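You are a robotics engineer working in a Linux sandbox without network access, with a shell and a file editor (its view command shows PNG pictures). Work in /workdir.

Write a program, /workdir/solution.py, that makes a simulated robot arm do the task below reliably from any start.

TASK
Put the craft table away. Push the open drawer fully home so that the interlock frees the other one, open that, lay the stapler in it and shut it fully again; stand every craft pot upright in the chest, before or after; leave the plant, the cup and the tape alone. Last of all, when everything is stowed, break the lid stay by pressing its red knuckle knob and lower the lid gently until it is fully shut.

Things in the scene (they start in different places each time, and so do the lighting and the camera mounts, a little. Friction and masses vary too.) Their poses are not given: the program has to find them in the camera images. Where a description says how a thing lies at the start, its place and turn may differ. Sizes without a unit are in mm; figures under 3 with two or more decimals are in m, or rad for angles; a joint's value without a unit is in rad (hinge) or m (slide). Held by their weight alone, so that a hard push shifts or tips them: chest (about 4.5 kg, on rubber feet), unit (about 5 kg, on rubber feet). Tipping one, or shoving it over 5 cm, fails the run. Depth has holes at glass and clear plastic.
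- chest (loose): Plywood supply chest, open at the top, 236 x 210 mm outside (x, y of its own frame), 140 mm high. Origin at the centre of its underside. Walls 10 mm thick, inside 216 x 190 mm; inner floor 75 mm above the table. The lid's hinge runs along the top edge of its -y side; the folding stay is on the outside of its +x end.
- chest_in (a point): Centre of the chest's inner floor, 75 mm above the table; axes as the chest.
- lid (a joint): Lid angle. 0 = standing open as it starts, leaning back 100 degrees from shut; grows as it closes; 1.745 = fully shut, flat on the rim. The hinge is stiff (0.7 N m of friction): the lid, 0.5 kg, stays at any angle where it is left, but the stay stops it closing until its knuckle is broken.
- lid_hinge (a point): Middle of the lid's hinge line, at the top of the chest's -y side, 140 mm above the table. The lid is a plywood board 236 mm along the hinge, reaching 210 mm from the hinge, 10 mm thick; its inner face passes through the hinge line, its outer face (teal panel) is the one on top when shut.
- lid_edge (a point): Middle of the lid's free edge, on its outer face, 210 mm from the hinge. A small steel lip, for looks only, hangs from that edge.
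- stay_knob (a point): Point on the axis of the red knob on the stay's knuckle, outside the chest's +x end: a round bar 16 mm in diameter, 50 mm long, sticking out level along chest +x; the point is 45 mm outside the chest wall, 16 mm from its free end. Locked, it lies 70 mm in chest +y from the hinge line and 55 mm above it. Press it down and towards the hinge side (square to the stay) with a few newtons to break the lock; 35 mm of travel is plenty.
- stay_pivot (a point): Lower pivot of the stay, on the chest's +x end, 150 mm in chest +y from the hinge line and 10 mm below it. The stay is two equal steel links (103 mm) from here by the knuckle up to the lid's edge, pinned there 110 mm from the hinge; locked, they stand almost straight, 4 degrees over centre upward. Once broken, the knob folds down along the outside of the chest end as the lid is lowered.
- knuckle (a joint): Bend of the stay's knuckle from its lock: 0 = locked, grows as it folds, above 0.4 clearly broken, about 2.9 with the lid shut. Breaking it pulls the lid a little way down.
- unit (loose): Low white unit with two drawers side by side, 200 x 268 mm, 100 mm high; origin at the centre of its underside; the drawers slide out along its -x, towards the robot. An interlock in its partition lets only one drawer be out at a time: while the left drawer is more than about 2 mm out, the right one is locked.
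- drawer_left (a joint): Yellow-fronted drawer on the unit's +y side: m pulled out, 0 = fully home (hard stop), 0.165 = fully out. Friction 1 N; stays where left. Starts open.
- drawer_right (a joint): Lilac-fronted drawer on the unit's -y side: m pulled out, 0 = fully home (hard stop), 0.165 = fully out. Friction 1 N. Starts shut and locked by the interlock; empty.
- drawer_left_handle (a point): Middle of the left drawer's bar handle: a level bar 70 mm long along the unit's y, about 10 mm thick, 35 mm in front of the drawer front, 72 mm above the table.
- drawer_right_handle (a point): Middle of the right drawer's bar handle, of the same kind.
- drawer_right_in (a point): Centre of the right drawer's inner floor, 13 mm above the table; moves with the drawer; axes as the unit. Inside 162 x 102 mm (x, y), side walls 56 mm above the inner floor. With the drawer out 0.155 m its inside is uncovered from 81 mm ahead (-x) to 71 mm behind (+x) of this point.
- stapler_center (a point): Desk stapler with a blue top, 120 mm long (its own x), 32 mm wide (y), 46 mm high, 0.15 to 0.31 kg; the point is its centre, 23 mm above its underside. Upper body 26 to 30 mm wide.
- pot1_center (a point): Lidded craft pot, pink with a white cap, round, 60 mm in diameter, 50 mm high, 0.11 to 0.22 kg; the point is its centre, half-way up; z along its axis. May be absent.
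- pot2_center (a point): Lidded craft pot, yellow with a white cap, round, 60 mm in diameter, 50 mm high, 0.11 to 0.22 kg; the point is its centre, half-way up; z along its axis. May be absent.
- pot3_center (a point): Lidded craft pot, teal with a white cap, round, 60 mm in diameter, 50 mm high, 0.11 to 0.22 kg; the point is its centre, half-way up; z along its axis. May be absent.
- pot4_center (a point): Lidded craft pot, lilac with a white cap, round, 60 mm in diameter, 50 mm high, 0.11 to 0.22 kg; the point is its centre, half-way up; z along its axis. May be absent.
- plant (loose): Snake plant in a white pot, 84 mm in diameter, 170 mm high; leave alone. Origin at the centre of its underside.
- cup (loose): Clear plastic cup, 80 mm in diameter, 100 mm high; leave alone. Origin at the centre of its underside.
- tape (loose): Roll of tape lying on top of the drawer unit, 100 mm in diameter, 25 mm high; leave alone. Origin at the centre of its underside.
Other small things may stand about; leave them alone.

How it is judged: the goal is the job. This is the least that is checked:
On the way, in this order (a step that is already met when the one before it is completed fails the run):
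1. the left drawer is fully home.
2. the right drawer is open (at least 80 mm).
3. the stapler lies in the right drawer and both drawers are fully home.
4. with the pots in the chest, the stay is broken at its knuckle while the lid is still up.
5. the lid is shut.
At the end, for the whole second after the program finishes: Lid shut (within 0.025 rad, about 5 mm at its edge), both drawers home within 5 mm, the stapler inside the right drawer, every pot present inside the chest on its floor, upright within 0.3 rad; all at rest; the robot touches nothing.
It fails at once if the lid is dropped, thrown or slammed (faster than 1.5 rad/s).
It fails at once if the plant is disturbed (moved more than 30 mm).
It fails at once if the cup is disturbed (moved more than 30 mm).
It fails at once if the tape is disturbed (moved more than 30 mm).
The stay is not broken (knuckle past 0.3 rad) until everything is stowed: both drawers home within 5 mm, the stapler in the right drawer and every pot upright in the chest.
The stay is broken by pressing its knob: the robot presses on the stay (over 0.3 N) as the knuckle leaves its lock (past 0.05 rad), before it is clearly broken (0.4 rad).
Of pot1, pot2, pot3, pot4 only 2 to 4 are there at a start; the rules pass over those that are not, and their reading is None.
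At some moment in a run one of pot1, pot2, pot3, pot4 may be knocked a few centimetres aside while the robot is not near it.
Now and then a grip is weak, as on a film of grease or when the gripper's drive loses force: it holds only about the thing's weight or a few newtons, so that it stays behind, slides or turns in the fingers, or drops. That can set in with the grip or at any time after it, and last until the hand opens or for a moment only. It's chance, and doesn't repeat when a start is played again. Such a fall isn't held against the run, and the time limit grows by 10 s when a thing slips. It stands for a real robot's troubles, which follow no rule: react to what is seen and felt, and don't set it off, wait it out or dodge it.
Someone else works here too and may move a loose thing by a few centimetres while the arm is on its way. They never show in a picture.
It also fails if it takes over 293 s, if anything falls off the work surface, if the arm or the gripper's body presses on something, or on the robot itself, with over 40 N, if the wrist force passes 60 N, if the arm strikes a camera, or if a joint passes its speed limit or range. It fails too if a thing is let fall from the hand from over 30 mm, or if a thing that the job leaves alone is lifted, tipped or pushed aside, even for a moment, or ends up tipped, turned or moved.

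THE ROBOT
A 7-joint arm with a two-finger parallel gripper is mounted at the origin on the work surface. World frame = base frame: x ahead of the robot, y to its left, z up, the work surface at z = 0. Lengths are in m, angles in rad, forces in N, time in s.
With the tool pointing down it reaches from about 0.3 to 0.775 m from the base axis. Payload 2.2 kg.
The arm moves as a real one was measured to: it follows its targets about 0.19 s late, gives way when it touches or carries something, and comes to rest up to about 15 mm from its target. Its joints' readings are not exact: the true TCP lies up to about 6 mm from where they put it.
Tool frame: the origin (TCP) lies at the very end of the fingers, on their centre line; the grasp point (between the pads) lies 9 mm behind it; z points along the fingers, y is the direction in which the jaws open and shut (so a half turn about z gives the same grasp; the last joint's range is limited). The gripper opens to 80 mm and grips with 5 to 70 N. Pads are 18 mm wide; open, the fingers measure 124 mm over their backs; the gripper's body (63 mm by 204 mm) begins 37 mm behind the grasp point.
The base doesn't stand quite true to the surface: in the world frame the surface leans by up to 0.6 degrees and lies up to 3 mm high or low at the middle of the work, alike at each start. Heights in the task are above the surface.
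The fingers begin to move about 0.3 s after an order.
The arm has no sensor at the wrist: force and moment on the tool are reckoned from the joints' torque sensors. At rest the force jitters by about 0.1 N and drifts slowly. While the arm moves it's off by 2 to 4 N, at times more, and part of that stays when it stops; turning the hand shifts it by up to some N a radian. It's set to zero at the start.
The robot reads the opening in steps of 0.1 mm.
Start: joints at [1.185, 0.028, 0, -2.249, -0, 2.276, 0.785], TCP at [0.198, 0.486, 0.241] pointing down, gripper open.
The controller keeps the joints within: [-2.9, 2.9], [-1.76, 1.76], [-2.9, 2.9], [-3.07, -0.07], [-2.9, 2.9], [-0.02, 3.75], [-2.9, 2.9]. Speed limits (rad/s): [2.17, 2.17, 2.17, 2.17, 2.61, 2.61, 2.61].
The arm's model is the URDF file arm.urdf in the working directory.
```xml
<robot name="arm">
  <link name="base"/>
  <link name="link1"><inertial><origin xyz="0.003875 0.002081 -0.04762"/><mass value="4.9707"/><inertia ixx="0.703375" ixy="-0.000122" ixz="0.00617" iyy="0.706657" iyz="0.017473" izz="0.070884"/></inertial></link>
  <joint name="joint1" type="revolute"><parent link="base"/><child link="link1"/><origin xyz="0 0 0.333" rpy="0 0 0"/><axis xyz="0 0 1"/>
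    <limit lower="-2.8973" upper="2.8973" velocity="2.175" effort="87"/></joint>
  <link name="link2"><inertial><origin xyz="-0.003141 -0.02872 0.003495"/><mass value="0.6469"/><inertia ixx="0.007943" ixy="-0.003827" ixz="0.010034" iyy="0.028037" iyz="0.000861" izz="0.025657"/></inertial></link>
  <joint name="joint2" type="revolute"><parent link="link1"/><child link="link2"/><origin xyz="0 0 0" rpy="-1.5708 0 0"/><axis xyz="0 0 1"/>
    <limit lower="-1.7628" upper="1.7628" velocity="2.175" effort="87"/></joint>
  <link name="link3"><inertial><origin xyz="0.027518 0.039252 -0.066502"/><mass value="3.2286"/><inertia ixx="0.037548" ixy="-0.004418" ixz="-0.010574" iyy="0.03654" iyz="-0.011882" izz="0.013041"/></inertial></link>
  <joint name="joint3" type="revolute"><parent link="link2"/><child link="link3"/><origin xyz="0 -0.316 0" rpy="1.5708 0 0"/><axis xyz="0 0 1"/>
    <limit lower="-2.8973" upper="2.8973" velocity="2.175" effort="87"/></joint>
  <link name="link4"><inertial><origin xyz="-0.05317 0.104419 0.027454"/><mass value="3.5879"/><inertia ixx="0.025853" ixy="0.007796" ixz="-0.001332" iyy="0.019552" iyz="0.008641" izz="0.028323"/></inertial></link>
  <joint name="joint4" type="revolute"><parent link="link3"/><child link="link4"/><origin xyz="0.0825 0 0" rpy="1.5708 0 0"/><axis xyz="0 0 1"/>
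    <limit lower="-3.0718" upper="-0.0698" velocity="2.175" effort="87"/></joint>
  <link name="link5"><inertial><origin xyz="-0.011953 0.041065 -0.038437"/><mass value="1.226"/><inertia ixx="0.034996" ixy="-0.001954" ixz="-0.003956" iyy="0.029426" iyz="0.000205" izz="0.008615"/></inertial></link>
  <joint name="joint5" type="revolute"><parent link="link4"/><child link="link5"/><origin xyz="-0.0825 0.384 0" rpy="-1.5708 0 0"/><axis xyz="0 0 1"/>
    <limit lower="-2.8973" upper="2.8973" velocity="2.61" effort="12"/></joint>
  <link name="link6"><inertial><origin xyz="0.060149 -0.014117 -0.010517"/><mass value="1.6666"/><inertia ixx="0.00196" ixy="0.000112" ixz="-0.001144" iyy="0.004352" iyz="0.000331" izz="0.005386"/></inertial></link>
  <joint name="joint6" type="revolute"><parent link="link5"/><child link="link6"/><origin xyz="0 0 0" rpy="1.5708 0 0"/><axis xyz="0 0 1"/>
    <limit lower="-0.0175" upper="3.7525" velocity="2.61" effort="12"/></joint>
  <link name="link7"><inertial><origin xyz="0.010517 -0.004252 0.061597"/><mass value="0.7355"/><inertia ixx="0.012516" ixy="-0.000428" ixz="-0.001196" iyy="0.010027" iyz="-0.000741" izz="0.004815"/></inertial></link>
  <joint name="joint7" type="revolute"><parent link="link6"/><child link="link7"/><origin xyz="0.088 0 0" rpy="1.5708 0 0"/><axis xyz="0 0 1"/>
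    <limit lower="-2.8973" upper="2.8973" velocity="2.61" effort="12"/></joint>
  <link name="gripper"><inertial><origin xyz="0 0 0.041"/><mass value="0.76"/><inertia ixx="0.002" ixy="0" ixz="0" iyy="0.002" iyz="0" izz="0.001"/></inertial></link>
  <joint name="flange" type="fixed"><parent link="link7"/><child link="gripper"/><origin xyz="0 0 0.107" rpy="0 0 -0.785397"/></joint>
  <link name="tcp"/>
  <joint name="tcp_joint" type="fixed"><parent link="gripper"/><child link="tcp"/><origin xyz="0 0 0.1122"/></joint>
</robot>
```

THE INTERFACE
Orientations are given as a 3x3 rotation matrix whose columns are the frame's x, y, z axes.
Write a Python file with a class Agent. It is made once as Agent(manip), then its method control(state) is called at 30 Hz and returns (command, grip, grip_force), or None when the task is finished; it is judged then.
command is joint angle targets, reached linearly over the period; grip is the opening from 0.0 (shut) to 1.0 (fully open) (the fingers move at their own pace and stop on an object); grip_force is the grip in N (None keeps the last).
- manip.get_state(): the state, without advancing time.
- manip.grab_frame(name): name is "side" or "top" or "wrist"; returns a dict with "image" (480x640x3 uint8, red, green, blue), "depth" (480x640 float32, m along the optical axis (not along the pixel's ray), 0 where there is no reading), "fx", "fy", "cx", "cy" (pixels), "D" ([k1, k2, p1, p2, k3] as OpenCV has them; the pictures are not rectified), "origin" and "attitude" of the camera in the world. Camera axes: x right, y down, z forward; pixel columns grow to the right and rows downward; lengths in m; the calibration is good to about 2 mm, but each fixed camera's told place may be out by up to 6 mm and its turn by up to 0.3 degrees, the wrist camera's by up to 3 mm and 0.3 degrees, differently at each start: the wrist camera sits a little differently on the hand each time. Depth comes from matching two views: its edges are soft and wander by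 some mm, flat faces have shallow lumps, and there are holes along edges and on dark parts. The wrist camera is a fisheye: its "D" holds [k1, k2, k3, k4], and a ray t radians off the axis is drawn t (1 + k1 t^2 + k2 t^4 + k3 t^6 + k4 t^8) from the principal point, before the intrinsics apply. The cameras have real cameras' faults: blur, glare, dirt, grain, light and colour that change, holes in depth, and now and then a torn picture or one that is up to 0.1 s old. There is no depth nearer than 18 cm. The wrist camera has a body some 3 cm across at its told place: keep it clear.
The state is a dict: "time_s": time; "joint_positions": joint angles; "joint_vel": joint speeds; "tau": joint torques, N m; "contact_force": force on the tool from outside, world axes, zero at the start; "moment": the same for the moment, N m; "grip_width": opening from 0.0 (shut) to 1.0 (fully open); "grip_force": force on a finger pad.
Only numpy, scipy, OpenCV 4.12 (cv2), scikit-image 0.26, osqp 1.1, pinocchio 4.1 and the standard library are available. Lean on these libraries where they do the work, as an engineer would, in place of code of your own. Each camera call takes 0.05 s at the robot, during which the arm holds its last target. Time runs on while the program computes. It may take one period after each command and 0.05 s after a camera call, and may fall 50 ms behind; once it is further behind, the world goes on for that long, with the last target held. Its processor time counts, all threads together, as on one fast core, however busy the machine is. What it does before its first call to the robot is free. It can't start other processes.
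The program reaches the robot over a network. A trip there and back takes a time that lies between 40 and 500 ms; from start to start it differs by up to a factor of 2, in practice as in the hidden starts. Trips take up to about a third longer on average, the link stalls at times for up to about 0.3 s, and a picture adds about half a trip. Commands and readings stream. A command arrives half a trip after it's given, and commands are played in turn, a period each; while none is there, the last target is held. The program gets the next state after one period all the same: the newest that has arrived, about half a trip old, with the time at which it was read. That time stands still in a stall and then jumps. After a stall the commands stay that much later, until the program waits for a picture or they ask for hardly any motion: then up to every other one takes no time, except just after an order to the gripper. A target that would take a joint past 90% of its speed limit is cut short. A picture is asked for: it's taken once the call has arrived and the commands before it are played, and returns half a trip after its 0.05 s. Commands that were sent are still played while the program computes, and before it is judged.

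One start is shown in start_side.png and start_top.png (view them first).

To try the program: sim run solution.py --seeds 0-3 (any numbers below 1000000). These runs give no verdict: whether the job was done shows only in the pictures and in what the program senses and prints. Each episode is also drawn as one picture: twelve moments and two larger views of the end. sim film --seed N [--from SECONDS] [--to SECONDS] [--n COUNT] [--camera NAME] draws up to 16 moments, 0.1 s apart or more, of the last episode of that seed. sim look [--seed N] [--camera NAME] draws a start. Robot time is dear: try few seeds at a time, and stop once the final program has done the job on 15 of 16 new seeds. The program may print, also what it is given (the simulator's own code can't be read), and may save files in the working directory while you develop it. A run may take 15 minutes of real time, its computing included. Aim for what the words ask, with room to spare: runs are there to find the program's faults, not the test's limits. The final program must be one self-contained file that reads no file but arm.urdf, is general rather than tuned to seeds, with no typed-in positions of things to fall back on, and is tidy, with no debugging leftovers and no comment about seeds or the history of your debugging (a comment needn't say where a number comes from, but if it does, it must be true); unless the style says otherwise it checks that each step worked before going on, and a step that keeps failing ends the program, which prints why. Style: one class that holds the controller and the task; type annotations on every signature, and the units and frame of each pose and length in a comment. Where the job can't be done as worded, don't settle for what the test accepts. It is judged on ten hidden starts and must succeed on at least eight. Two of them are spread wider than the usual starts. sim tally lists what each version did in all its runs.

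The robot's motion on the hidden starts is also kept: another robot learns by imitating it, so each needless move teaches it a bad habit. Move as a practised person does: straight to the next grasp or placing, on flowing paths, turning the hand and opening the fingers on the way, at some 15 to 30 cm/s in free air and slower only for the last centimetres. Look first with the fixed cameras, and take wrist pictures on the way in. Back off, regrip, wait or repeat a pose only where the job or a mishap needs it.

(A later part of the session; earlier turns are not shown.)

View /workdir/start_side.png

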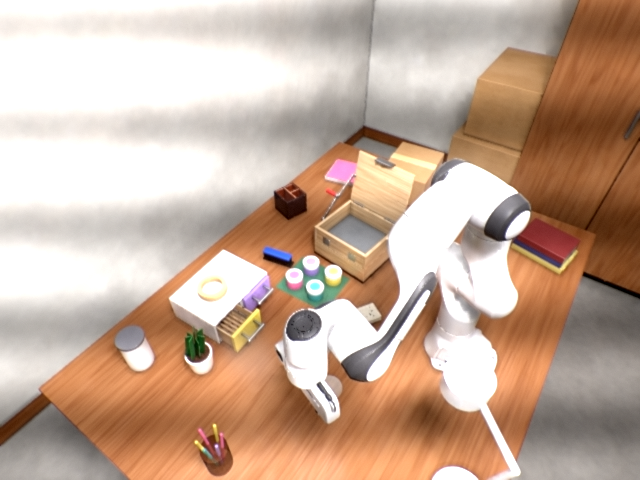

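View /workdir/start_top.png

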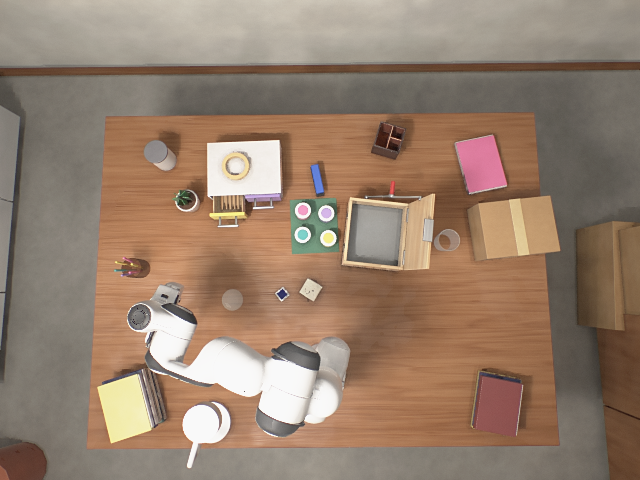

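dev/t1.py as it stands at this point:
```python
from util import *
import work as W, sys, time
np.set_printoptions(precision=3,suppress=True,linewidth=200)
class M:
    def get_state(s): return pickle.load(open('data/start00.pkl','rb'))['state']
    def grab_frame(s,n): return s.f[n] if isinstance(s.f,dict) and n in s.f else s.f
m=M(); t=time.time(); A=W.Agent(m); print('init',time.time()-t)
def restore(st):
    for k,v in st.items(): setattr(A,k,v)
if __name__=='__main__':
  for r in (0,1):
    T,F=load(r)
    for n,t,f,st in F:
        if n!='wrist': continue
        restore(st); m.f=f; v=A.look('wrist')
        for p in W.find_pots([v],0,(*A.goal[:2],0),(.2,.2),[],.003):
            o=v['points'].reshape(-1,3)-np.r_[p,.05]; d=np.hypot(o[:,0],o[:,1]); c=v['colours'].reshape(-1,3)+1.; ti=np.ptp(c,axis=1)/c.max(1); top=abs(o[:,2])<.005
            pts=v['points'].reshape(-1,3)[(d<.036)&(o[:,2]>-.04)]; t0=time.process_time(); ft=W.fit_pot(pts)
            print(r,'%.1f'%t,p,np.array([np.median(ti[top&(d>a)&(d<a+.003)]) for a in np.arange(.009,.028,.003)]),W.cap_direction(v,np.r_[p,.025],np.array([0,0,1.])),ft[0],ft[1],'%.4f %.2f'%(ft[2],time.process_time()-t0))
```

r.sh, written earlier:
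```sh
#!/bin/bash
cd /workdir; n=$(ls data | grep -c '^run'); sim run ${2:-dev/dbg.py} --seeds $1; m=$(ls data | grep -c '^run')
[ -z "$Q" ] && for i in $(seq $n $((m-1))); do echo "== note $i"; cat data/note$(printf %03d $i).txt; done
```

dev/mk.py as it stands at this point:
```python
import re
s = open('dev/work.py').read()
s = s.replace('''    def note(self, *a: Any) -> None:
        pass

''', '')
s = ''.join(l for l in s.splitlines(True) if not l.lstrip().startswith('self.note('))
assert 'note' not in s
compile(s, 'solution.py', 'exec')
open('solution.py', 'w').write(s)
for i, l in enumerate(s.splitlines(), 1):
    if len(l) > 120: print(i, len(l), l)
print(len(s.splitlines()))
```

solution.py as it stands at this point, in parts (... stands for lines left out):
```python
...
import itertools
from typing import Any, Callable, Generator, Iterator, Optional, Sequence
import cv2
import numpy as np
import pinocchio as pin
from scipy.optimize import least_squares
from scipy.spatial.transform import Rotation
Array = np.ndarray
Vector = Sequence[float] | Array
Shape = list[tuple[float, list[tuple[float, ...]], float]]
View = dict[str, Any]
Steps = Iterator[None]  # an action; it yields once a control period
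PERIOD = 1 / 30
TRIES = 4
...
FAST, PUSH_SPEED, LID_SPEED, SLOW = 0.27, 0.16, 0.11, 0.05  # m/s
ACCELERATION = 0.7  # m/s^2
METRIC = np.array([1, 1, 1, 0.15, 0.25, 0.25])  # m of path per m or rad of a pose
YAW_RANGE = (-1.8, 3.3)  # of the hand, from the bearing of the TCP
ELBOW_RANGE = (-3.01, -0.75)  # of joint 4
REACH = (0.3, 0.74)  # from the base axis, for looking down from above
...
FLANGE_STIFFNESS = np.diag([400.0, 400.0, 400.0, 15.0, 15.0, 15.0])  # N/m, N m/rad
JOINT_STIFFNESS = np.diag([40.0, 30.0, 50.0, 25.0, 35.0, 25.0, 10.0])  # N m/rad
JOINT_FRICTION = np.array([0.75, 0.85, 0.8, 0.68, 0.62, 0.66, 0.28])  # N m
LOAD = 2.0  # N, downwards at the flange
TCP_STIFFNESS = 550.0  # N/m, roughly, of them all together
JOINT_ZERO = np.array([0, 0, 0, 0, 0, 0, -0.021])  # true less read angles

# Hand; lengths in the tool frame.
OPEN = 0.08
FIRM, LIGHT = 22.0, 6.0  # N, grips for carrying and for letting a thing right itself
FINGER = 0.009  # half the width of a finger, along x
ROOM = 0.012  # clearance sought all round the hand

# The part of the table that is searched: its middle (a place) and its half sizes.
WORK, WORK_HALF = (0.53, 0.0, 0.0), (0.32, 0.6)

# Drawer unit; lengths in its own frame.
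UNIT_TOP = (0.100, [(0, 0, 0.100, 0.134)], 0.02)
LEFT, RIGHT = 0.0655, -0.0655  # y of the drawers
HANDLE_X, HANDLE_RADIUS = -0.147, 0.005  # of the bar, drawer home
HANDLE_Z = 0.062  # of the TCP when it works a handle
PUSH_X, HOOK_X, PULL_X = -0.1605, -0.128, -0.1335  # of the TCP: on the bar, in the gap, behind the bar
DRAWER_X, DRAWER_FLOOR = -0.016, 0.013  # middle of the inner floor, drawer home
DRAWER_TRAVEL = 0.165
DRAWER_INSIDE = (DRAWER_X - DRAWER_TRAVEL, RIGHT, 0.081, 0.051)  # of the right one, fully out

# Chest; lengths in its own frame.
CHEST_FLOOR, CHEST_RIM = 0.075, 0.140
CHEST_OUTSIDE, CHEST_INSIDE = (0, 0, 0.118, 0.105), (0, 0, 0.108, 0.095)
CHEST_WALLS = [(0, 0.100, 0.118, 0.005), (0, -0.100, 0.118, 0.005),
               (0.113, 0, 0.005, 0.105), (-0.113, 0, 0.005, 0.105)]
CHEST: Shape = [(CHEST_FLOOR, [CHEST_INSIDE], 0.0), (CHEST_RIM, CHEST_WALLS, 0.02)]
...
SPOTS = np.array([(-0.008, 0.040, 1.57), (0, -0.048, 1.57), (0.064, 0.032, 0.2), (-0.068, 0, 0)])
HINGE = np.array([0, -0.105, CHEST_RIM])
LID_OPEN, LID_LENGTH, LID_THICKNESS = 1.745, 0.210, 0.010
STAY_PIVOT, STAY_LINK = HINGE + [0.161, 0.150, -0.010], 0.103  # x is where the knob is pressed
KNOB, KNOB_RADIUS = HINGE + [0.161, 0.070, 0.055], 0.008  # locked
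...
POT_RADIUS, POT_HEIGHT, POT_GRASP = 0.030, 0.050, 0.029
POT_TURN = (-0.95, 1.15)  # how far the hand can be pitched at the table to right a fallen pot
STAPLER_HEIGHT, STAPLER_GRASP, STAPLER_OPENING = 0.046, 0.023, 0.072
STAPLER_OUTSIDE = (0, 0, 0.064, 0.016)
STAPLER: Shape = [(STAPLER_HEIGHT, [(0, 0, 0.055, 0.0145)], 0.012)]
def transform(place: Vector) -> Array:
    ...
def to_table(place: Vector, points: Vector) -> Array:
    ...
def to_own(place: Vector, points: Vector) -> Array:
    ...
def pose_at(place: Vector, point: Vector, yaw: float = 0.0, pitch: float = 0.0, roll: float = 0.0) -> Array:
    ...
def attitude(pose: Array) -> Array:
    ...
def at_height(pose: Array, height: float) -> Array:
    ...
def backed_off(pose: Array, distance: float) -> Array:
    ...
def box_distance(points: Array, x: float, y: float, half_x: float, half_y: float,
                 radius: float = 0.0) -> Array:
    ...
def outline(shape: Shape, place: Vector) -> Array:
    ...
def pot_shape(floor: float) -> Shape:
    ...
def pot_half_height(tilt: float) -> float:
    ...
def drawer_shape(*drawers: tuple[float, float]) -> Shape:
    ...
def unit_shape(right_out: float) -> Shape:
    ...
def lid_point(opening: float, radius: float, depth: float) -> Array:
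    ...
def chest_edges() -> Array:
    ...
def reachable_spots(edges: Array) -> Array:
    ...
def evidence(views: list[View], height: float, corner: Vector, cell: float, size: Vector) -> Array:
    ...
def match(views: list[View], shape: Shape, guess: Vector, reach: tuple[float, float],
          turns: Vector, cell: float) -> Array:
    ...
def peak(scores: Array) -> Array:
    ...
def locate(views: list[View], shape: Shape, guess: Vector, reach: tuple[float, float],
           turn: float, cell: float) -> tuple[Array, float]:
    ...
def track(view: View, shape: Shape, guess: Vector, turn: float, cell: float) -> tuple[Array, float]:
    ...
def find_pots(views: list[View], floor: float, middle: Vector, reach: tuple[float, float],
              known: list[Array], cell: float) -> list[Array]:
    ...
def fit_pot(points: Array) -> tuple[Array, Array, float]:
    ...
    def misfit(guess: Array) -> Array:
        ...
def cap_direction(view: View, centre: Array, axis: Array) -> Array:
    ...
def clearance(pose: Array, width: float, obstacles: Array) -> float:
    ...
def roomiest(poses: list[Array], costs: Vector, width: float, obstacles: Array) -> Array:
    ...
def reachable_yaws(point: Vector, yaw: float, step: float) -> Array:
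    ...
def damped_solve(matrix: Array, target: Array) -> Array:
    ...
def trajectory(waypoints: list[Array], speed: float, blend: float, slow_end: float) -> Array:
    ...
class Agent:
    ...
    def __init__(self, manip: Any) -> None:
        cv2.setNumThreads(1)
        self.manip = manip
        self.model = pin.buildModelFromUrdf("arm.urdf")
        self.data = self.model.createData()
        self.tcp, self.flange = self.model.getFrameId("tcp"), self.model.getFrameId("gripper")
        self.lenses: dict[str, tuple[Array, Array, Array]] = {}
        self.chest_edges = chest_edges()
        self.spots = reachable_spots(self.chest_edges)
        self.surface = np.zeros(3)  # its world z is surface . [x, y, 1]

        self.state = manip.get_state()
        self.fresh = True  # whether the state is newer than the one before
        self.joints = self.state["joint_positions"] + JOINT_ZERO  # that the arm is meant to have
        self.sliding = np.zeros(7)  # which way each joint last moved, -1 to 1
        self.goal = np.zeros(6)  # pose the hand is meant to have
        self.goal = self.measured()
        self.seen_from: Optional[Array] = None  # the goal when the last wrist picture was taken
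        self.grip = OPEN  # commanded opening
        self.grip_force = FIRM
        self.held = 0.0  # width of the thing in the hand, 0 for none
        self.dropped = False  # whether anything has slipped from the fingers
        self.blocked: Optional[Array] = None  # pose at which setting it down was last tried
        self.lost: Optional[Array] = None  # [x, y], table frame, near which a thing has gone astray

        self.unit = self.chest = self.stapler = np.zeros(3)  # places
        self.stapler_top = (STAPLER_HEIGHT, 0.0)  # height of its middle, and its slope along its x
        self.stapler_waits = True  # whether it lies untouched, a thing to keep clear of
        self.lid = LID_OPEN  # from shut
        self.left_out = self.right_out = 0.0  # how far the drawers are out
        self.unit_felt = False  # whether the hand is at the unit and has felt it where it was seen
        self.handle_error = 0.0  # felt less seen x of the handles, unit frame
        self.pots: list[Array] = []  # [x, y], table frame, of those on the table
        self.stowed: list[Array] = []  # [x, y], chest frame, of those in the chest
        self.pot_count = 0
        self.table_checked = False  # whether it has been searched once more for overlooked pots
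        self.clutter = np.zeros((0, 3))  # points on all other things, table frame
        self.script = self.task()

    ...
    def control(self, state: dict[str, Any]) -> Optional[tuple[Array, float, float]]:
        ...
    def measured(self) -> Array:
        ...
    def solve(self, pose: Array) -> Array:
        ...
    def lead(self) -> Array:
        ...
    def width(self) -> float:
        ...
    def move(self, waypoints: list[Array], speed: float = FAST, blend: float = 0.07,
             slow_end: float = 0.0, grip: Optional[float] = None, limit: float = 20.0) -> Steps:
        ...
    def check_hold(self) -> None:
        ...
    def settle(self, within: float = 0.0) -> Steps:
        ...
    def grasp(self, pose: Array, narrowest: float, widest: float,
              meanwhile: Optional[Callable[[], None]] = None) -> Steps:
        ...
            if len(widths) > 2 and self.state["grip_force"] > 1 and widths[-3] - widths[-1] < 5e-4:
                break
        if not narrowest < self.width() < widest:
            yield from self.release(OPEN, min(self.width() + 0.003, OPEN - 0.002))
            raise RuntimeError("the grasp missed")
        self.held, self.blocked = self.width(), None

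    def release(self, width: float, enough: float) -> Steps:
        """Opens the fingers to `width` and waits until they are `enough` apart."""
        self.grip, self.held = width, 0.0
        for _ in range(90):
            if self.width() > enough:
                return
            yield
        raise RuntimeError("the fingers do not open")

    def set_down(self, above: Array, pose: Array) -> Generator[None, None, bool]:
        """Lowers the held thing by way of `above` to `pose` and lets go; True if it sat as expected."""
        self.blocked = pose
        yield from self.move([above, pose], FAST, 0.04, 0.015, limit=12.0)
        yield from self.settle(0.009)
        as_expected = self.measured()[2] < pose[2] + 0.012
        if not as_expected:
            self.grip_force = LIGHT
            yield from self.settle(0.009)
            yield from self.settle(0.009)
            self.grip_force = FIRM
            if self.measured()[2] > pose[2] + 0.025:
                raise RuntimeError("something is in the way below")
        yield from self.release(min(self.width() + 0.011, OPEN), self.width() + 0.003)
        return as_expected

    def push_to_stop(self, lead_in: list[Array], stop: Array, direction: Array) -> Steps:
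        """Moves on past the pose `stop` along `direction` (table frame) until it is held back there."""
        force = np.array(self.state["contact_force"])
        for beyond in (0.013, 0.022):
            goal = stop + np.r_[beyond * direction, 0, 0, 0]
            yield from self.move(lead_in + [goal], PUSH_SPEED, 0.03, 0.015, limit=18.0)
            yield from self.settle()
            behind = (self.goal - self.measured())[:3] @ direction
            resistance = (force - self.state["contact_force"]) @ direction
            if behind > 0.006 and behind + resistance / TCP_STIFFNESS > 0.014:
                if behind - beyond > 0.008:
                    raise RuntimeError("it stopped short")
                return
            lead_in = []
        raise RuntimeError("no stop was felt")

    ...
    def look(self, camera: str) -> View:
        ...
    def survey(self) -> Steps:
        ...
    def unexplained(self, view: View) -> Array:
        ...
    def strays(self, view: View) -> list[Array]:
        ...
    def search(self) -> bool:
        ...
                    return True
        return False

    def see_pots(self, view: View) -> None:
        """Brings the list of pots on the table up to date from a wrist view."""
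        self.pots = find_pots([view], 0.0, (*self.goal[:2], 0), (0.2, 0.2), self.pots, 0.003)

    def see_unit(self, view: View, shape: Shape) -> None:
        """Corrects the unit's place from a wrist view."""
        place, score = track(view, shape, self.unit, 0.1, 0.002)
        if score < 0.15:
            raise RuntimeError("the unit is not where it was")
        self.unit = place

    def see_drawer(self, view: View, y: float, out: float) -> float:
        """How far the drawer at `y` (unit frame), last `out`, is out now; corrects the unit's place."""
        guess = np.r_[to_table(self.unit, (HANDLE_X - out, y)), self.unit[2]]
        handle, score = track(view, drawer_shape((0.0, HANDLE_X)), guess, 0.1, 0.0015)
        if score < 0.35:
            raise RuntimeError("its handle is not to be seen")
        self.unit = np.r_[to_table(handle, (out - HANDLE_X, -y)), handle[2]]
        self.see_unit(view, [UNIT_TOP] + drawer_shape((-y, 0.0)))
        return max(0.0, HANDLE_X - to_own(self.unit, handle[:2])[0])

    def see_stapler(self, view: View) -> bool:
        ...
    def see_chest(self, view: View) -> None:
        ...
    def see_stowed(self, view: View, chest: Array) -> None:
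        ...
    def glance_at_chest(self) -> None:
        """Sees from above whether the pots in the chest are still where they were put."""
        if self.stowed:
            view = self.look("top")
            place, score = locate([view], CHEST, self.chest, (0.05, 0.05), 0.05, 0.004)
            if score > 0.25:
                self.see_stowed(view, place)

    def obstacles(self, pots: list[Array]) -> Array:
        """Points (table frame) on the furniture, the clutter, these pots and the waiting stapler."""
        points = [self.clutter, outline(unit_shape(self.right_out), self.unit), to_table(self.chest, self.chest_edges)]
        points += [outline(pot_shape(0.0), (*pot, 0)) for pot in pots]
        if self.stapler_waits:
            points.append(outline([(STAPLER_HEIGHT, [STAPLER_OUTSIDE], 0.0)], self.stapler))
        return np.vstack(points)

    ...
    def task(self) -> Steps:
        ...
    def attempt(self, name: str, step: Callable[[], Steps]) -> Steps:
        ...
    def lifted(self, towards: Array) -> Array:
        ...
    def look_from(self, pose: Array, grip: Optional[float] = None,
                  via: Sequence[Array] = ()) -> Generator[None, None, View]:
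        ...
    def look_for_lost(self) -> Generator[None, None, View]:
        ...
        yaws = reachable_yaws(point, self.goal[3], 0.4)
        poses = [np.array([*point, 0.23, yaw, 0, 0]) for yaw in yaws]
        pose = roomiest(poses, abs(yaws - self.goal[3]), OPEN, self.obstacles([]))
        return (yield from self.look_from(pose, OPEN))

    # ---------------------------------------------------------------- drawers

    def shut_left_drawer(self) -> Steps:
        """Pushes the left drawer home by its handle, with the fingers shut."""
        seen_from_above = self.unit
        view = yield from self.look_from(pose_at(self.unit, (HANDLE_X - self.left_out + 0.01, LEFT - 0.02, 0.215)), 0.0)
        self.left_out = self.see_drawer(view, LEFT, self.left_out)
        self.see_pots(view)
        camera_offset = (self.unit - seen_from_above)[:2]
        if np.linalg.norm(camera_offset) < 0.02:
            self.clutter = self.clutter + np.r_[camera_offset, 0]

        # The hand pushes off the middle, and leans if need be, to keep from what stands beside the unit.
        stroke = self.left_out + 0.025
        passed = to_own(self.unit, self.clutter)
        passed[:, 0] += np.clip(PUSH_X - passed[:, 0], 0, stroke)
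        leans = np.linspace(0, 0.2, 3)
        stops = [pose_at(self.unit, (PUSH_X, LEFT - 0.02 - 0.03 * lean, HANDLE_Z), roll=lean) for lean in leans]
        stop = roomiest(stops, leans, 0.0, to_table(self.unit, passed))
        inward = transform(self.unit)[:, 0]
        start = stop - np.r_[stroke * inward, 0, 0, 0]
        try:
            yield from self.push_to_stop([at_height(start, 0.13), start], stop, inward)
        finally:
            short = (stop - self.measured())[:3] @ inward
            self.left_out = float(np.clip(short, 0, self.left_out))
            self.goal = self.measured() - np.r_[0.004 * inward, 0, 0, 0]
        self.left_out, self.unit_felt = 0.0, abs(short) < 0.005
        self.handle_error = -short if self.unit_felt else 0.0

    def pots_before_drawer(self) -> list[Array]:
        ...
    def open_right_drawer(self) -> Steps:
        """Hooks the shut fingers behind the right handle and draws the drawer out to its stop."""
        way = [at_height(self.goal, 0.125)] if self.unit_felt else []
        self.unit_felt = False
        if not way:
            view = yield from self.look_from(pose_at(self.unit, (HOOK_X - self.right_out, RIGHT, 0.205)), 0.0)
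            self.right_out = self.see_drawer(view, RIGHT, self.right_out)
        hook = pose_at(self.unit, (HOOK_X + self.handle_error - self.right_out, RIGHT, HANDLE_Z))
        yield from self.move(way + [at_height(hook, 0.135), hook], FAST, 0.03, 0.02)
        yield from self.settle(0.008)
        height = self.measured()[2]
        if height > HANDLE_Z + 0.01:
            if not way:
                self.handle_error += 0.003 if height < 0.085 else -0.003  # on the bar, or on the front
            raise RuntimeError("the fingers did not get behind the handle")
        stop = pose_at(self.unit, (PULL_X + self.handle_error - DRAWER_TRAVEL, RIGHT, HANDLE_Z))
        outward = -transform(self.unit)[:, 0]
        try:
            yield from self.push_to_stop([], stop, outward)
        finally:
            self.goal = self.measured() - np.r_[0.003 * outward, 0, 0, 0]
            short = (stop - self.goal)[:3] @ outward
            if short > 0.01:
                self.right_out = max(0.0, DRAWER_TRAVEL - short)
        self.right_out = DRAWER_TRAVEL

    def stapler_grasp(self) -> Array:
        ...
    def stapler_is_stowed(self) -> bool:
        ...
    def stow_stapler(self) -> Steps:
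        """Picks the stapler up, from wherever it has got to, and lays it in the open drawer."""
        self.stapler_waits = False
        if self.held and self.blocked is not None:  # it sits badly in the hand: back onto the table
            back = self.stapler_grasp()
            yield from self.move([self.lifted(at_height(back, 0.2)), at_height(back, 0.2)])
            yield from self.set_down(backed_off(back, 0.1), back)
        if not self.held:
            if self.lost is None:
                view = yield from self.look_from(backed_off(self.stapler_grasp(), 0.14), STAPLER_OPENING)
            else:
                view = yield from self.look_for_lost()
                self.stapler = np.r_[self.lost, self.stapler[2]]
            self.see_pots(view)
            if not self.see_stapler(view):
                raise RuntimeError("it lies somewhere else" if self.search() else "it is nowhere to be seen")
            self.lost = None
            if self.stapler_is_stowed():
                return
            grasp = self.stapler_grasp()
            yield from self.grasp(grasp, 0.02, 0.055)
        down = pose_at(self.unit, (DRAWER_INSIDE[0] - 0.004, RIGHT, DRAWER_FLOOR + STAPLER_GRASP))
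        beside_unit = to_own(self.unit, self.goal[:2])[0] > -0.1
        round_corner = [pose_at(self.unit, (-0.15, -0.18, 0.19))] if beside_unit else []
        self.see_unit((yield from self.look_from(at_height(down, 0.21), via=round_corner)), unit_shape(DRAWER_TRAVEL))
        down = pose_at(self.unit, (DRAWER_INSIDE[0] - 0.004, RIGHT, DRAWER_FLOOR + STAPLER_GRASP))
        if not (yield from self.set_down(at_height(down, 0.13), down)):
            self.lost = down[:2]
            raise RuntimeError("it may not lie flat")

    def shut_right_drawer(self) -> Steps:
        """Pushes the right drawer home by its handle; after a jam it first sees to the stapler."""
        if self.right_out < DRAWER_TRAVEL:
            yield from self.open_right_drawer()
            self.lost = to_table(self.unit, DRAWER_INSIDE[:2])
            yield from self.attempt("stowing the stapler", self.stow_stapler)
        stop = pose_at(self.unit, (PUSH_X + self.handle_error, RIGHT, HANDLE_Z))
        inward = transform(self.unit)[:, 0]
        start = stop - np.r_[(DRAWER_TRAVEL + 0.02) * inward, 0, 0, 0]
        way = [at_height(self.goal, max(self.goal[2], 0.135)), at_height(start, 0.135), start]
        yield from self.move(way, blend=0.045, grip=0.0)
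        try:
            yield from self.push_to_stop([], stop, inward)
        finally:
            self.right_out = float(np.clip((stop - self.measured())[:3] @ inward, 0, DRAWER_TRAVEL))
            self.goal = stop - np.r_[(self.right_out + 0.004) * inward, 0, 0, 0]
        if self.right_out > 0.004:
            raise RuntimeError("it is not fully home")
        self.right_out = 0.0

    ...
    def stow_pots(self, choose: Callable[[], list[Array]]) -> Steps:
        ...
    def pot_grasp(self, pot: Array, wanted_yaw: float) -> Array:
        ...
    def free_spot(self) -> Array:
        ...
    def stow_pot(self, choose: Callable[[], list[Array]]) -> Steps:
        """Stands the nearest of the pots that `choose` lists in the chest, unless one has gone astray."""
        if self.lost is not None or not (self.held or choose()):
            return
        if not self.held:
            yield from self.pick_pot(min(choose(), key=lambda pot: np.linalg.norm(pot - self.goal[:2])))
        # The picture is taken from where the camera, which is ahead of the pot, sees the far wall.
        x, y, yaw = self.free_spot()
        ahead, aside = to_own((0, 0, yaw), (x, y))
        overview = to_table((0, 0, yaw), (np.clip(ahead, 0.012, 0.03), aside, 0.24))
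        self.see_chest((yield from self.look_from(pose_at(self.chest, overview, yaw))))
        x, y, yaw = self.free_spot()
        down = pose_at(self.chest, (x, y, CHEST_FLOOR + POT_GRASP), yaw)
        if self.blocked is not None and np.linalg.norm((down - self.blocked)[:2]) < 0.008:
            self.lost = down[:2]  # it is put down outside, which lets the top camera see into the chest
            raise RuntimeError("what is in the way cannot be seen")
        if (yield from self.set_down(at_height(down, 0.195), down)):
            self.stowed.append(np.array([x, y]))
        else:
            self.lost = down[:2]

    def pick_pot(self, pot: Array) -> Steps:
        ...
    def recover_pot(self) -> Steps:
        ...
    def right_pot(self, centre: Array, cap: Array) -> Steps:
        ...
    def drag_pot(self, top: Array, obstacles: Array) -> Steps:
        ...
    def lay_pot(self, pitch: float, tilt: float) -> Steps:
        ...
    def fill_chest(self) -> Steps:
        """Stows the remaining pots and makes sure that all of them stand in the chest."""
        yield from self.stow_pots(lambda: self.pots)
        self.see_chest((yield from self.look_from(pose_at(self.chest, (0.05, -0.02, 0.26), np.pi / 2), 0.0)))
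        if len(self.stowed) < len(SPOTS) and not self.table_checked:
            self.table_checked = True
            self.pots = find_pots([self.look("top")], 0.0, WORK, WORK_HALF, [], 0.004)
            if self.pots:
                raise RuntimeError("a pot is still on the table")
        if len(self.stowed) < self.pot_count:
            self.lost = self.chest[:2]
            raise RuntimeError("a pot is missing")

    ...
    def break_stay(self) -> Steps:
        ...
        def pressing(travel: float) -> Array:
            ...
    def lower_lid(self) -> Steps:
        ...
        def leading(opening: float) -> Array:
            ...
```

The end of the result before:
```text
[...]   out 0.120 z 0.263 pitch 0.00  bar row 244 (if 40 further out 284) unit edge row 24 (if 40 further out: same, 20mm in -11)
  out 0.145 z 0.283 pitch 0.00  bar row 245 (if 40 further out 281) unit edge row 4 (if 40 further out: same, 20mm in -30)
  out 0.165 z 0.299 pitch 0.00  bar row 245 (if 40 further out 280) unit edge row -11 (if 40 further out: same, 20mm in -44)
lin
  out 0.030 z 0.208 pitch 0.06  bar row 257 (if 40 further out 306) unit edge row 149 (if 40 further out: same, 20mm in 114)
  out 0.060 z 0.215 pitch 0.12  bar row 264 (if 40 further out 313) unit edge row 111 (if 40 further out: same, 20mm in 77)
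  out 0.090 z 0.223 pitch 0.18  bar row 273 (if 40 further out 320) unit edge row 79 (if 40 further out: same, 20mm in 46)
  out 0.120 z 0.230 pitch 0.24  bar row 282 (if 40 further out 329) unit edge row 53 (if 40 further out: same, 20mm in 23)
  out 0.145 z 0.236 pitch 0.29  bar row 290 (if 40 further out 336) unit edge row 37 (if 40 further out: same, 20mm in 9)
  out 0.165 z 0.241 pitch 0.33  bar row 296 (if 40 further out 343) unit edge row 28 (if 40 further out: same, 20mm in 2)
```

```bash
cd /workdir && cat > dev/ed11.py <<'EOF'
s = open('dev/work.py').read()
def rep(a, b):
    global s
    assert s.count(a) == 1, (a, s.count(a))
    s = s.replace(a, b)
rep('''ROOM = 0.012  # clearance sought all round the hand
''', '''ROOM = 0.012  # clearance sought all round the hand
SIGHT = 0.011  # how far from where the wrist camera sees a thing the hand may feel it
''')
rep('''DRAWER_TRAVEL = 0.165
''', '''DRAWER_TRAVEL, DRAWER_HOME = 0.165, 0.003  # how far out a drawer can be, and may be when shut
''')
rep('if behind - beyond > 0.008:', 'if behind - beyond > SIGHT:')
rep('''    def see_unit(self, view: View, shape: Shape) -> None:
        """Corrects the unit's place from a wrist view."""
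        place, score = track(view, shape, self.unit, 0.1, 0.002)
''', '''    def see_unit(self, view: View, shape: Shape, guess: Array) -> None:
        """Corrects the unit's place from a wrist view; what was felt of it holds unless it has moved."""
        place, score = track(view, shape, guess, 0.1, 0.002)
''')
rep('''        self.unit = place
''', '''        felt = to_own(place, to_table(self.unit, (HANDLE_X + self.handle_error, RIGHT))) - (HANDLE_X, RIGHT)
        self.unit, self.handle_error = place, felt[0] if np.linalg.norm(felt) < SIGHT else 0.0
''')
rep('''        self.unit = np.r_[to_table(handle, (out - HANDLE_X, -y)), handle[2]]
        self.see_unit(view, [UNIT_TOP] + drawer_shape((-y, 0.0)))
''', '''        guess = np.r_[to_table(handle, (out - HANDLE_X, -y)), handle[2]]
        self.see_unit(view, [UNIT_TOP] + drawer_shape((-y, 0.0)), guess)
''')
rep('''    def shut_left_drawer(self) -> Steps:
''', '''    def look_at_drawer(self, y: float, out: float) -> Generator[None, None, View]:
        """Takes a wrist picture at `y` (unit frame), tilted to show both the unit and a handle so far out."""
        pose = pose_at(self.unit, (HANDLE_X - out + 0.012, y, 0.205 + 0.2 * out), pitch=2 * out)
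        return (yield from self.look_from(pose, 0.0))

    def shut_left_drawer(self) -> Steps:
''')
rep('''        view = yield from self.look_from(pose_at(self.unit, (HANDLE_X - self.left_out + 0.01, LEFT - 0.02, 0.215)), 0.0)
''', '''        view = yield from self.look_at_drawer(LEFT - 0.02, self.left_out)
''')
rep('0.0, abs(short) < 0.005', '0.0, abs(short) < SIGHT')
rep('''            view = yield from self.look_from(pose_at(self.unit, (HOOK_X - self.right_out, RIGHT, 0.205)), 0.0)
''', '''            view = yield from self.look_at_drawer(RIGHT, self.right_out)
''')
rep('''            self.goal = self.measured() - np.r_[0.003 * outward, 0, 0, 0]
            short = (stop - self.goal)[:3] @ outward
            if short > 0.01:
                self.right_out = max(0.0, DRAWER_TRAVEL - short)
        self.right_out = DRAWER_TRAVEL
''', '''            short = (stop - self.measured())[:3] @ outward
            if short > -SIGHT:  # or else the hand has gone on without the handle
                self.right_out = float(np.clip(DRAWER_TRAVEL - short, 0, DRAWER_TRAVEL))
            self.goal = self.measured() - np.r_[0.003 * outward, 0, 0, 0]
        self.right_out, self.handle_error = DRAWER_TRAVEL, self.handle_error + short
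''')
rep('''        self.see_unit((yield from self.look_from(at_height(down, 0.21), via=round_corner)), unit_shape(DRAWER_TRAVEL))
''', '''        view = yield from self.look_from(at_height(down, 0.21), via=round_corner)
        self.see_unit(view, unit_shape(DRAWER_TRAVEL), self.unit)
''')
rep('''        """Pushes the right drawer home by its handle; after a jam it first sees to the stapler."""
        if self.right_out < DRAWER_TRAVEL:
''', '''        """Pushes the right drawer home; if it is seen to have stuck, the stapler is first seen to."""
        if self.right_out < DRAWER_TRAVEL:
            view = yield from self.look_at_drawer(RIGHT, self.right_out)
            self.right_out = self.see_drawer(view, RIGHT, self.right_out)
            if self.right_out < DRAWER_HOME:
                return
''')
rep('''        if self.right_out > 0.004:
            raise RuntimeError("it is not fully home")
        self.right_out = 0.0
''', '''        if self.right_out > DRAWER_HOME:
            raise RuntimeError("it does not feel fully home")
''')
# the table is searched while the fingers open on the last known pot
rep('''    def release(self, width: float, enough: float) -> Steps:
        """Opens the fingers to `width` and waits until they are `enough` apart."""
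        self.grip, self.held = width, 0.0
''', '''    def release(self, width: float, enough: float, meanwhile: Optional[Callable[[], None]] = None) -> Steps:
        """Opens the fingers to `width` and waits until they are `enough` apart."""
        self.grip, self.held = width, 0.0
        if meanwhile:
            yield
            meanwhile()
''')
rep('''    def set_down(self, above: Array, pose: Array) -> Generator[None, None, bool]:
''', '''    def set_down(self, above: Array, pose: Array,
                 meanwhile: Optional[Callable[[], None]] = None) -> Generator[None, None, bool]:
''')
rep('OPEN), self.width() + 0.003)\n        return as_expected', 'OPEN), self.width() + 0.003, meanwhile)\n        return as_expected')
rep('self.set_down(at_height(down, 0.195), down)', 'self.set_down(at_height(down, 0.195), down, self.glance_at_table)')
rep('''    def obstacles(self''', '''    def glance_at_table(self) -> None:
        """Once no pot is known to be left on the table, sees from above whether that is so."""
        if not self.pots:
            self.pots = find_pots([self.look("top")], 0.0, WORK, WORK_HALF, [], 0.004)
            self.note('table', self.pots)

    def obstacles(self''')
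rep('''        if len(self.stowed) < len(SPOTS) and not self.table_checked:
            self.table_checked = True
            self.pots = find_pots([self.look("top")], 0.0, WORK, WORK_HALF, [], 0.004)
            if self.pots:
                raise RuntimeError("a pot is still on the table")
''', '')
rep('''        self.table_checked = False  # whether it has been searched once more for overlooked pots
''', '')
open('dev/work.py', 'w').write(s)
EOF
python3 dev/ed11.py; python3 dev/mk.py
cat > dev/t16.py <<'EOF'
import sys,glob; sys.path.insert(0,'dev')
from t1 import *
# top-camera false positives while the arm is over the chest
for r in list(range(2,10))+[22,23,24,28]:
    T,F=load(r); A.lenses={}
    tops=[x for x in F[2:] if x[0]=='top']
    for n,t,f,st in tops[-1:]:
        restore(st); m.f=f; v=A.look('top'); print(r,'%.1f'%t,'held',st['held'],'goal z %.2f'%st['goal'][2],'best %.2f'%W.match([v],W.pot_shape(0),W.WORK,W.WORK_HALF,[0.],.004).max())
EOF
python3 dev/t16.py; dev/r.sh 205,207 2>&1 | head -170
```

```text
1239
init 4.981624364852905
2 61.9 held 0.0 goal z 0.26 best 0.32
3 44.1 held 0.0 goal z 0.26 best 0.38
4 53.8 held 0.0 goal z 0.26 best 0.32
5 61.3 held 0.0 goal z 0.26 best 0.30
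6 56.1 held 0.0 goal z 0.26 best 0.31
7 45.9 held 0.0 goal z 0.26 best 0.35
8 63.9 held 0.0 goal z 0.03 best 0.33
9 43.4 held 0.0 goal z 0.26 best 0.29
22 57.5 held 0.0 goal z 0.26 best 0.39
23 43.0 held 0.0 goal z 0.26 best 0.33
24 39.8 held 0.0 goal z 0.03 best 0.30
28 38.5 held 0.0 goal z 0.03 best 0.31
seed 205: ran (56.09 s, 0.42 s of it while the program computed)
  peaks (forces smoothed over 0.04 s; joint_speed as a share of its limit): {'wrist_N': 10.15, 'joint_speed': 0.63}; upsets: ['pot3 knocked at 12.1 s', 'chest was moved 21 mm at 32.1 s']
  printed:
    log 31
    The table is put away.
seed 207: ran (68.37 s, 0.48 s of it while the program computed)
  peaks (forces smoothed over 0.04 s; joint_speed as a share of its limit): {'wrist_N': 11.05, 'joint_speed': 0.62}; upsets: ['chest was moved 16 mm at 31.3 s', 'pot3 knocked at 45.9 s']
  printed:
    log 30
    The table is put away.
seed 205 drawn, picture: /workdir/pics/film_61_205.png
seed 207 drawn, picture: /workdir/pics/film_61_207.png
2 run
== note 30
0.0 STEP finding the things
0.0 unit [ 0.6278  0.371  -0.0293] 0.7518
0.0 chest [ 0.4507 -0.3309  0.0293] 0.4151
0.0 stapler [0.6498 0.0902 0.6853] 0.8864
0.0 survey [ 0.6236  0.3703 -0.0503] [ 0.4504 -0.3306  0.0411] [0.65   0.09   0.6912] 0.1186 [0.3998 0.1146] [0.5229 0.0324] [0.4285 0.0239]
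0.6 STEP shutting the left drawer
2.1 handle [ 0.3766  0.4455 -0.0411] 0.8118
2.1 unit [ 0.6361  0.3726 -0.0323] 0.5258
2.1 pots [0.3998 0.1146] [0.5229 0.0324] [0.4285 0.0239]
5.4 push 0.0146 7.0667 [-0.0017 -0.0046  0.0013 -0.0017 -0.0143 -0.014 ]
5.4 STEP opening the right drawer
7.8 hook [-0.0013 -0.0019  0.0074 -0.0001 -0.0023 -0.0022]
9.9 push 0.0130 7.3333 [ 0.0001  0.0022 -0.0018 -0.0054  0.0047  0.0062]
9.9 STEP stowing the stapler
12.3 pots [0.3998 0.1146] [0.5229 0.0324] [0.4285 0.0239]
12.3 stapler [0.667  0.0908 0.7201] 0.8485
12.3 grasp [0.667  0.0908 0.023  0.7201 0.     0.    ]
15.1 held 0.0296 21.9485 [-0.     -0.0001  0.0009 -0.0017  0.0018  0.0007]
17.6 unit [ 0.6401  0.3683 -0.0327] 0.3046
19.9 down [ 0.4531  0.3089  0.036  -0.0327  0.      0.    ] [-0.0025 -0.003   0.0061 -0.0038 -0.0075 -0.0051]
20.4 STEP shutting the right drawer
24.4 push 0.0132 6.1340 [-0.0003 -0.0032  0.0002 -0.0012 -0.0175 -0.0133]
24.4 STEP filling the chest
24.4 STEP stowing a pot
26.4 pots [0.4091 0.1165] [0.5229 0.0324] [0.4285 0.0239]
26.4 grasp [0.4091 0.1165 0.029  1.6118 0.     0.    ]
28.9 held 0.0591 21.9944 [ 0.0008 -0.     -0.0003 -0.0018 -0.0002 -0.0007]
31.7 chest [ 0.4694 -0.3347  0.008 ] 0.3820
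31.7 stowed 
33.7 down [ 0.4611 -0.2948  0.104   1.5787  0.      0.    ] [-0.0013  0.0018  0.0073 -0.0004  0.0041  0.0028]
34.4 STEP stowing a pot
36.4 pots [0.5335 0.0328] [0.4405 0.0267]
36.4 grasp [0.4405 0.0267 0.029  0.9787 0.     0.    ]
38.4 glance [ 0.4651 -0.3309  0.0127] 0.4874
38.4 stowed [-0.0118  0.0411]
39.1 held 0.0589 21.9817 [ 0.0008 -0.0006 -0.0002 -0.0014  0.0007 -0.0004]
41.7 chest [ 0.47   -0.3351  0.0087] 0.3848
41.7 stowed [-0.0121  0.0406]
43.6 down [ 0.4704 -0.3831  0.104   1.5794  0.      0.    ] [-0.0008  0.002   0.0075 -0.0013  0.0061  0.0008]
44.1 STEP stowing a pot
46.7 pots [0.5388 0.0333]
46.7 grasp [0.5388 0.0333 0.029  0.2069 0.     0.    ]
48.4 glance [ 0.4641 -0.3314  0.0229] 0.4039
48.4 stowed [-0.0438 -0.0047] [ 0.0022 -0.0457]
49.1 held 0.0588 21.9568 [ 0.0003 -0.0009  0.0001 -0.0006 -0.0004 -0.0013]
51.8 chest [ 0.47   -0.3343  0.0116] 0.3911
51.8 stowed [-0.0438 -0.0047] [ 0.0022 -0.0457]
53.9 down [ 0.4694 -0.2863  0.104   1.5824  0.      0.    ] [-0.0012  0.0018  0.0076 -0.0017  0.0062  0.0026]
53.9 table 
55.8 chest [ 0.4708 -0.335   0.0111] 0.4539
55.8 stowed [-0.0026  0.0474] [-0.0023 -0.0481] [-0.0481 -0.0059]
55.8 STEP breaking the stay
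58.7 pressed [-0.0016  0.0038  0.0132 -0.0063  0.001  -0.0038]
60.0 chest [ 0.4721 -0.3343  0.0126] 0.4786
60.0 stowed [-0.0024  0.0467] [-0.0021 -0.0486] [-0.0479 -0.0061]
60.0 knob 180 0.1755
60.0 STEP lowering the lid
65.6 shut [ 0.0015 -0.0007  0.0017 -0.0005 -0.001  -0.0045] [-2.3836  0.8502  6.8805]
66.7 lid 3161 0.1504
== note 31
0.0 STEP finding the things
0.0 unit [ 0.6481  0.2871 -0.0761] 0.8012
0.0 chest [ 0.4974 -0.2609 -0.0928] 0.4736
0.0 stapler [ 0.6952 -0.039   0.3176] 0.8583
0.0 survey [ 0.648   0.2867 -0.0873] [ 0.4982 -0.2621 -0.0989] [ 0.6968 -0.0383  0.3143] 0.0946 [0.4629 0.0009] [ 0.5623 -0.0802]
0.6 STEP shutting the left drawer
2.3 handle [ 0.4208  0.3675 -0.091 ] 0.8023
2.3 unit [ 0.6539  0.2824 -0.0917] 0.5607
2.3 pots [0.4629 0.0009] [ 0.5623 -0.0802]
5.7 push 0.0159 6.2958 [-0.0033 -0.0033  0.0007  0.0012 -0.0208 -0.0181]
5.7 STEP opening the right drawer
7.9 hook [-0.0016 -0.0015  0.007   0.     -0.0021 -0.0017]
10.1 push 0.0142 8.7321 [ 0.0013  0.0009 -0.0018 -0.0067  0.0089  0.0087]
10.1 STEP stowing the stapler
12.6 pots [0.4629 0.0009] [ 0.5623 -0.0802]
12.6 stapler [ 0.7031 -0.0435  0.3087] 0.8518
12.6 grasp [ 0.7031 -0.0435  0.023   0.3087  0.      0.    ]
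15.3 held 0.0296 21.9733 [-0.0003  0.      0.001  -0.0008  0.001   0.0007]
17.9 unit [ 0.656   0.2784 -0.0926] 0.2912
20.1 down [ 0.4658  0.2303  0.036  -0.0926  0.      0.    ] [-0.0031 -0.0024  0.0067 -0.0073 -0.008  -0.0052]
20.5 STEP shutting the right drawer
24.5 push 0.0131 4.8849 [-0.0002 -0.0015  0.0008  0.001  -0.0111 -0.0079]
24.5 STEP filling the chest
24.5 STEP stowing a pot
26.6 pots [ 0.4621 -0.0011]
26.6 grasp [ 0.4621 -0.0011  0.029   1.4718  0.      0.    ]
29.3 held 0.0591 21.9997 [ 0.0007  0.0001 -0.0002 -0.002   0.0004 -0.0006]
31.4 chest [ 0.4964 -0.2702 -0.1201] 0.3643
31.4 stowed 
33.2 down [ 0.4933 -0.2295  0.104   1.4506  0.      0.    ] [-0.0011  0.0011  0.0077  0.0001  0.002   0.0031]
33.2 table [ 0.5949 -0.1152]
33.7 STEP stowing a pot
35.0 pots [ 0.5917 -0.1199]
35.0 grasp [ 0.5917 -0.1199  0.029   1.4506  0.      0.    ]
36.9 glance [ 0.4967 -0.286  -0.1243] 0.5133
36.9 stowed [-0.0123  0.0627]
37.5 held 0.0588 22.0003 [ 0.0002 -0.0001  0.0005 -0.0019 -0.0004 -0.001 ]
39.4 chest [ 0.494  -0.2913 -0.1262] 0.3423
39.4 stowed [-0.0106  0.0607]
41.4 down [ 0.4879 -0.3389  0.104   1.4445  0.      0.    ] [-0.0011  0.0019  0.0078 -0.0008  0.0056  0.0027]
41.5 table 
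43.2 chest [ 0.4947 -0.2918 -0.1255] 0.4757
43.2 stowed [-0.0028 -0.0453] [-0.0099  0.0595]
43.2 STEP breaking the stay
46.0 pressed [-0.0009  0.0032  0.0133 -0.0066  0.0014 -0.0051]
47.4 chest [ 0.4968 -0.292  -0.1244] 0.4998
47.4 stowed [-0.0032 -0.0454] [-0.01    0.0597]
47.4 knob 182 0.1772
47.4 STEP lowering the lid
53.2 shut [ 0.0013 -0.0005  0.0001  0.0002 -0.0011 -0.0044] [-1.8281  0.1755  9.0425]
54.3 lid 3129 0.1500
```

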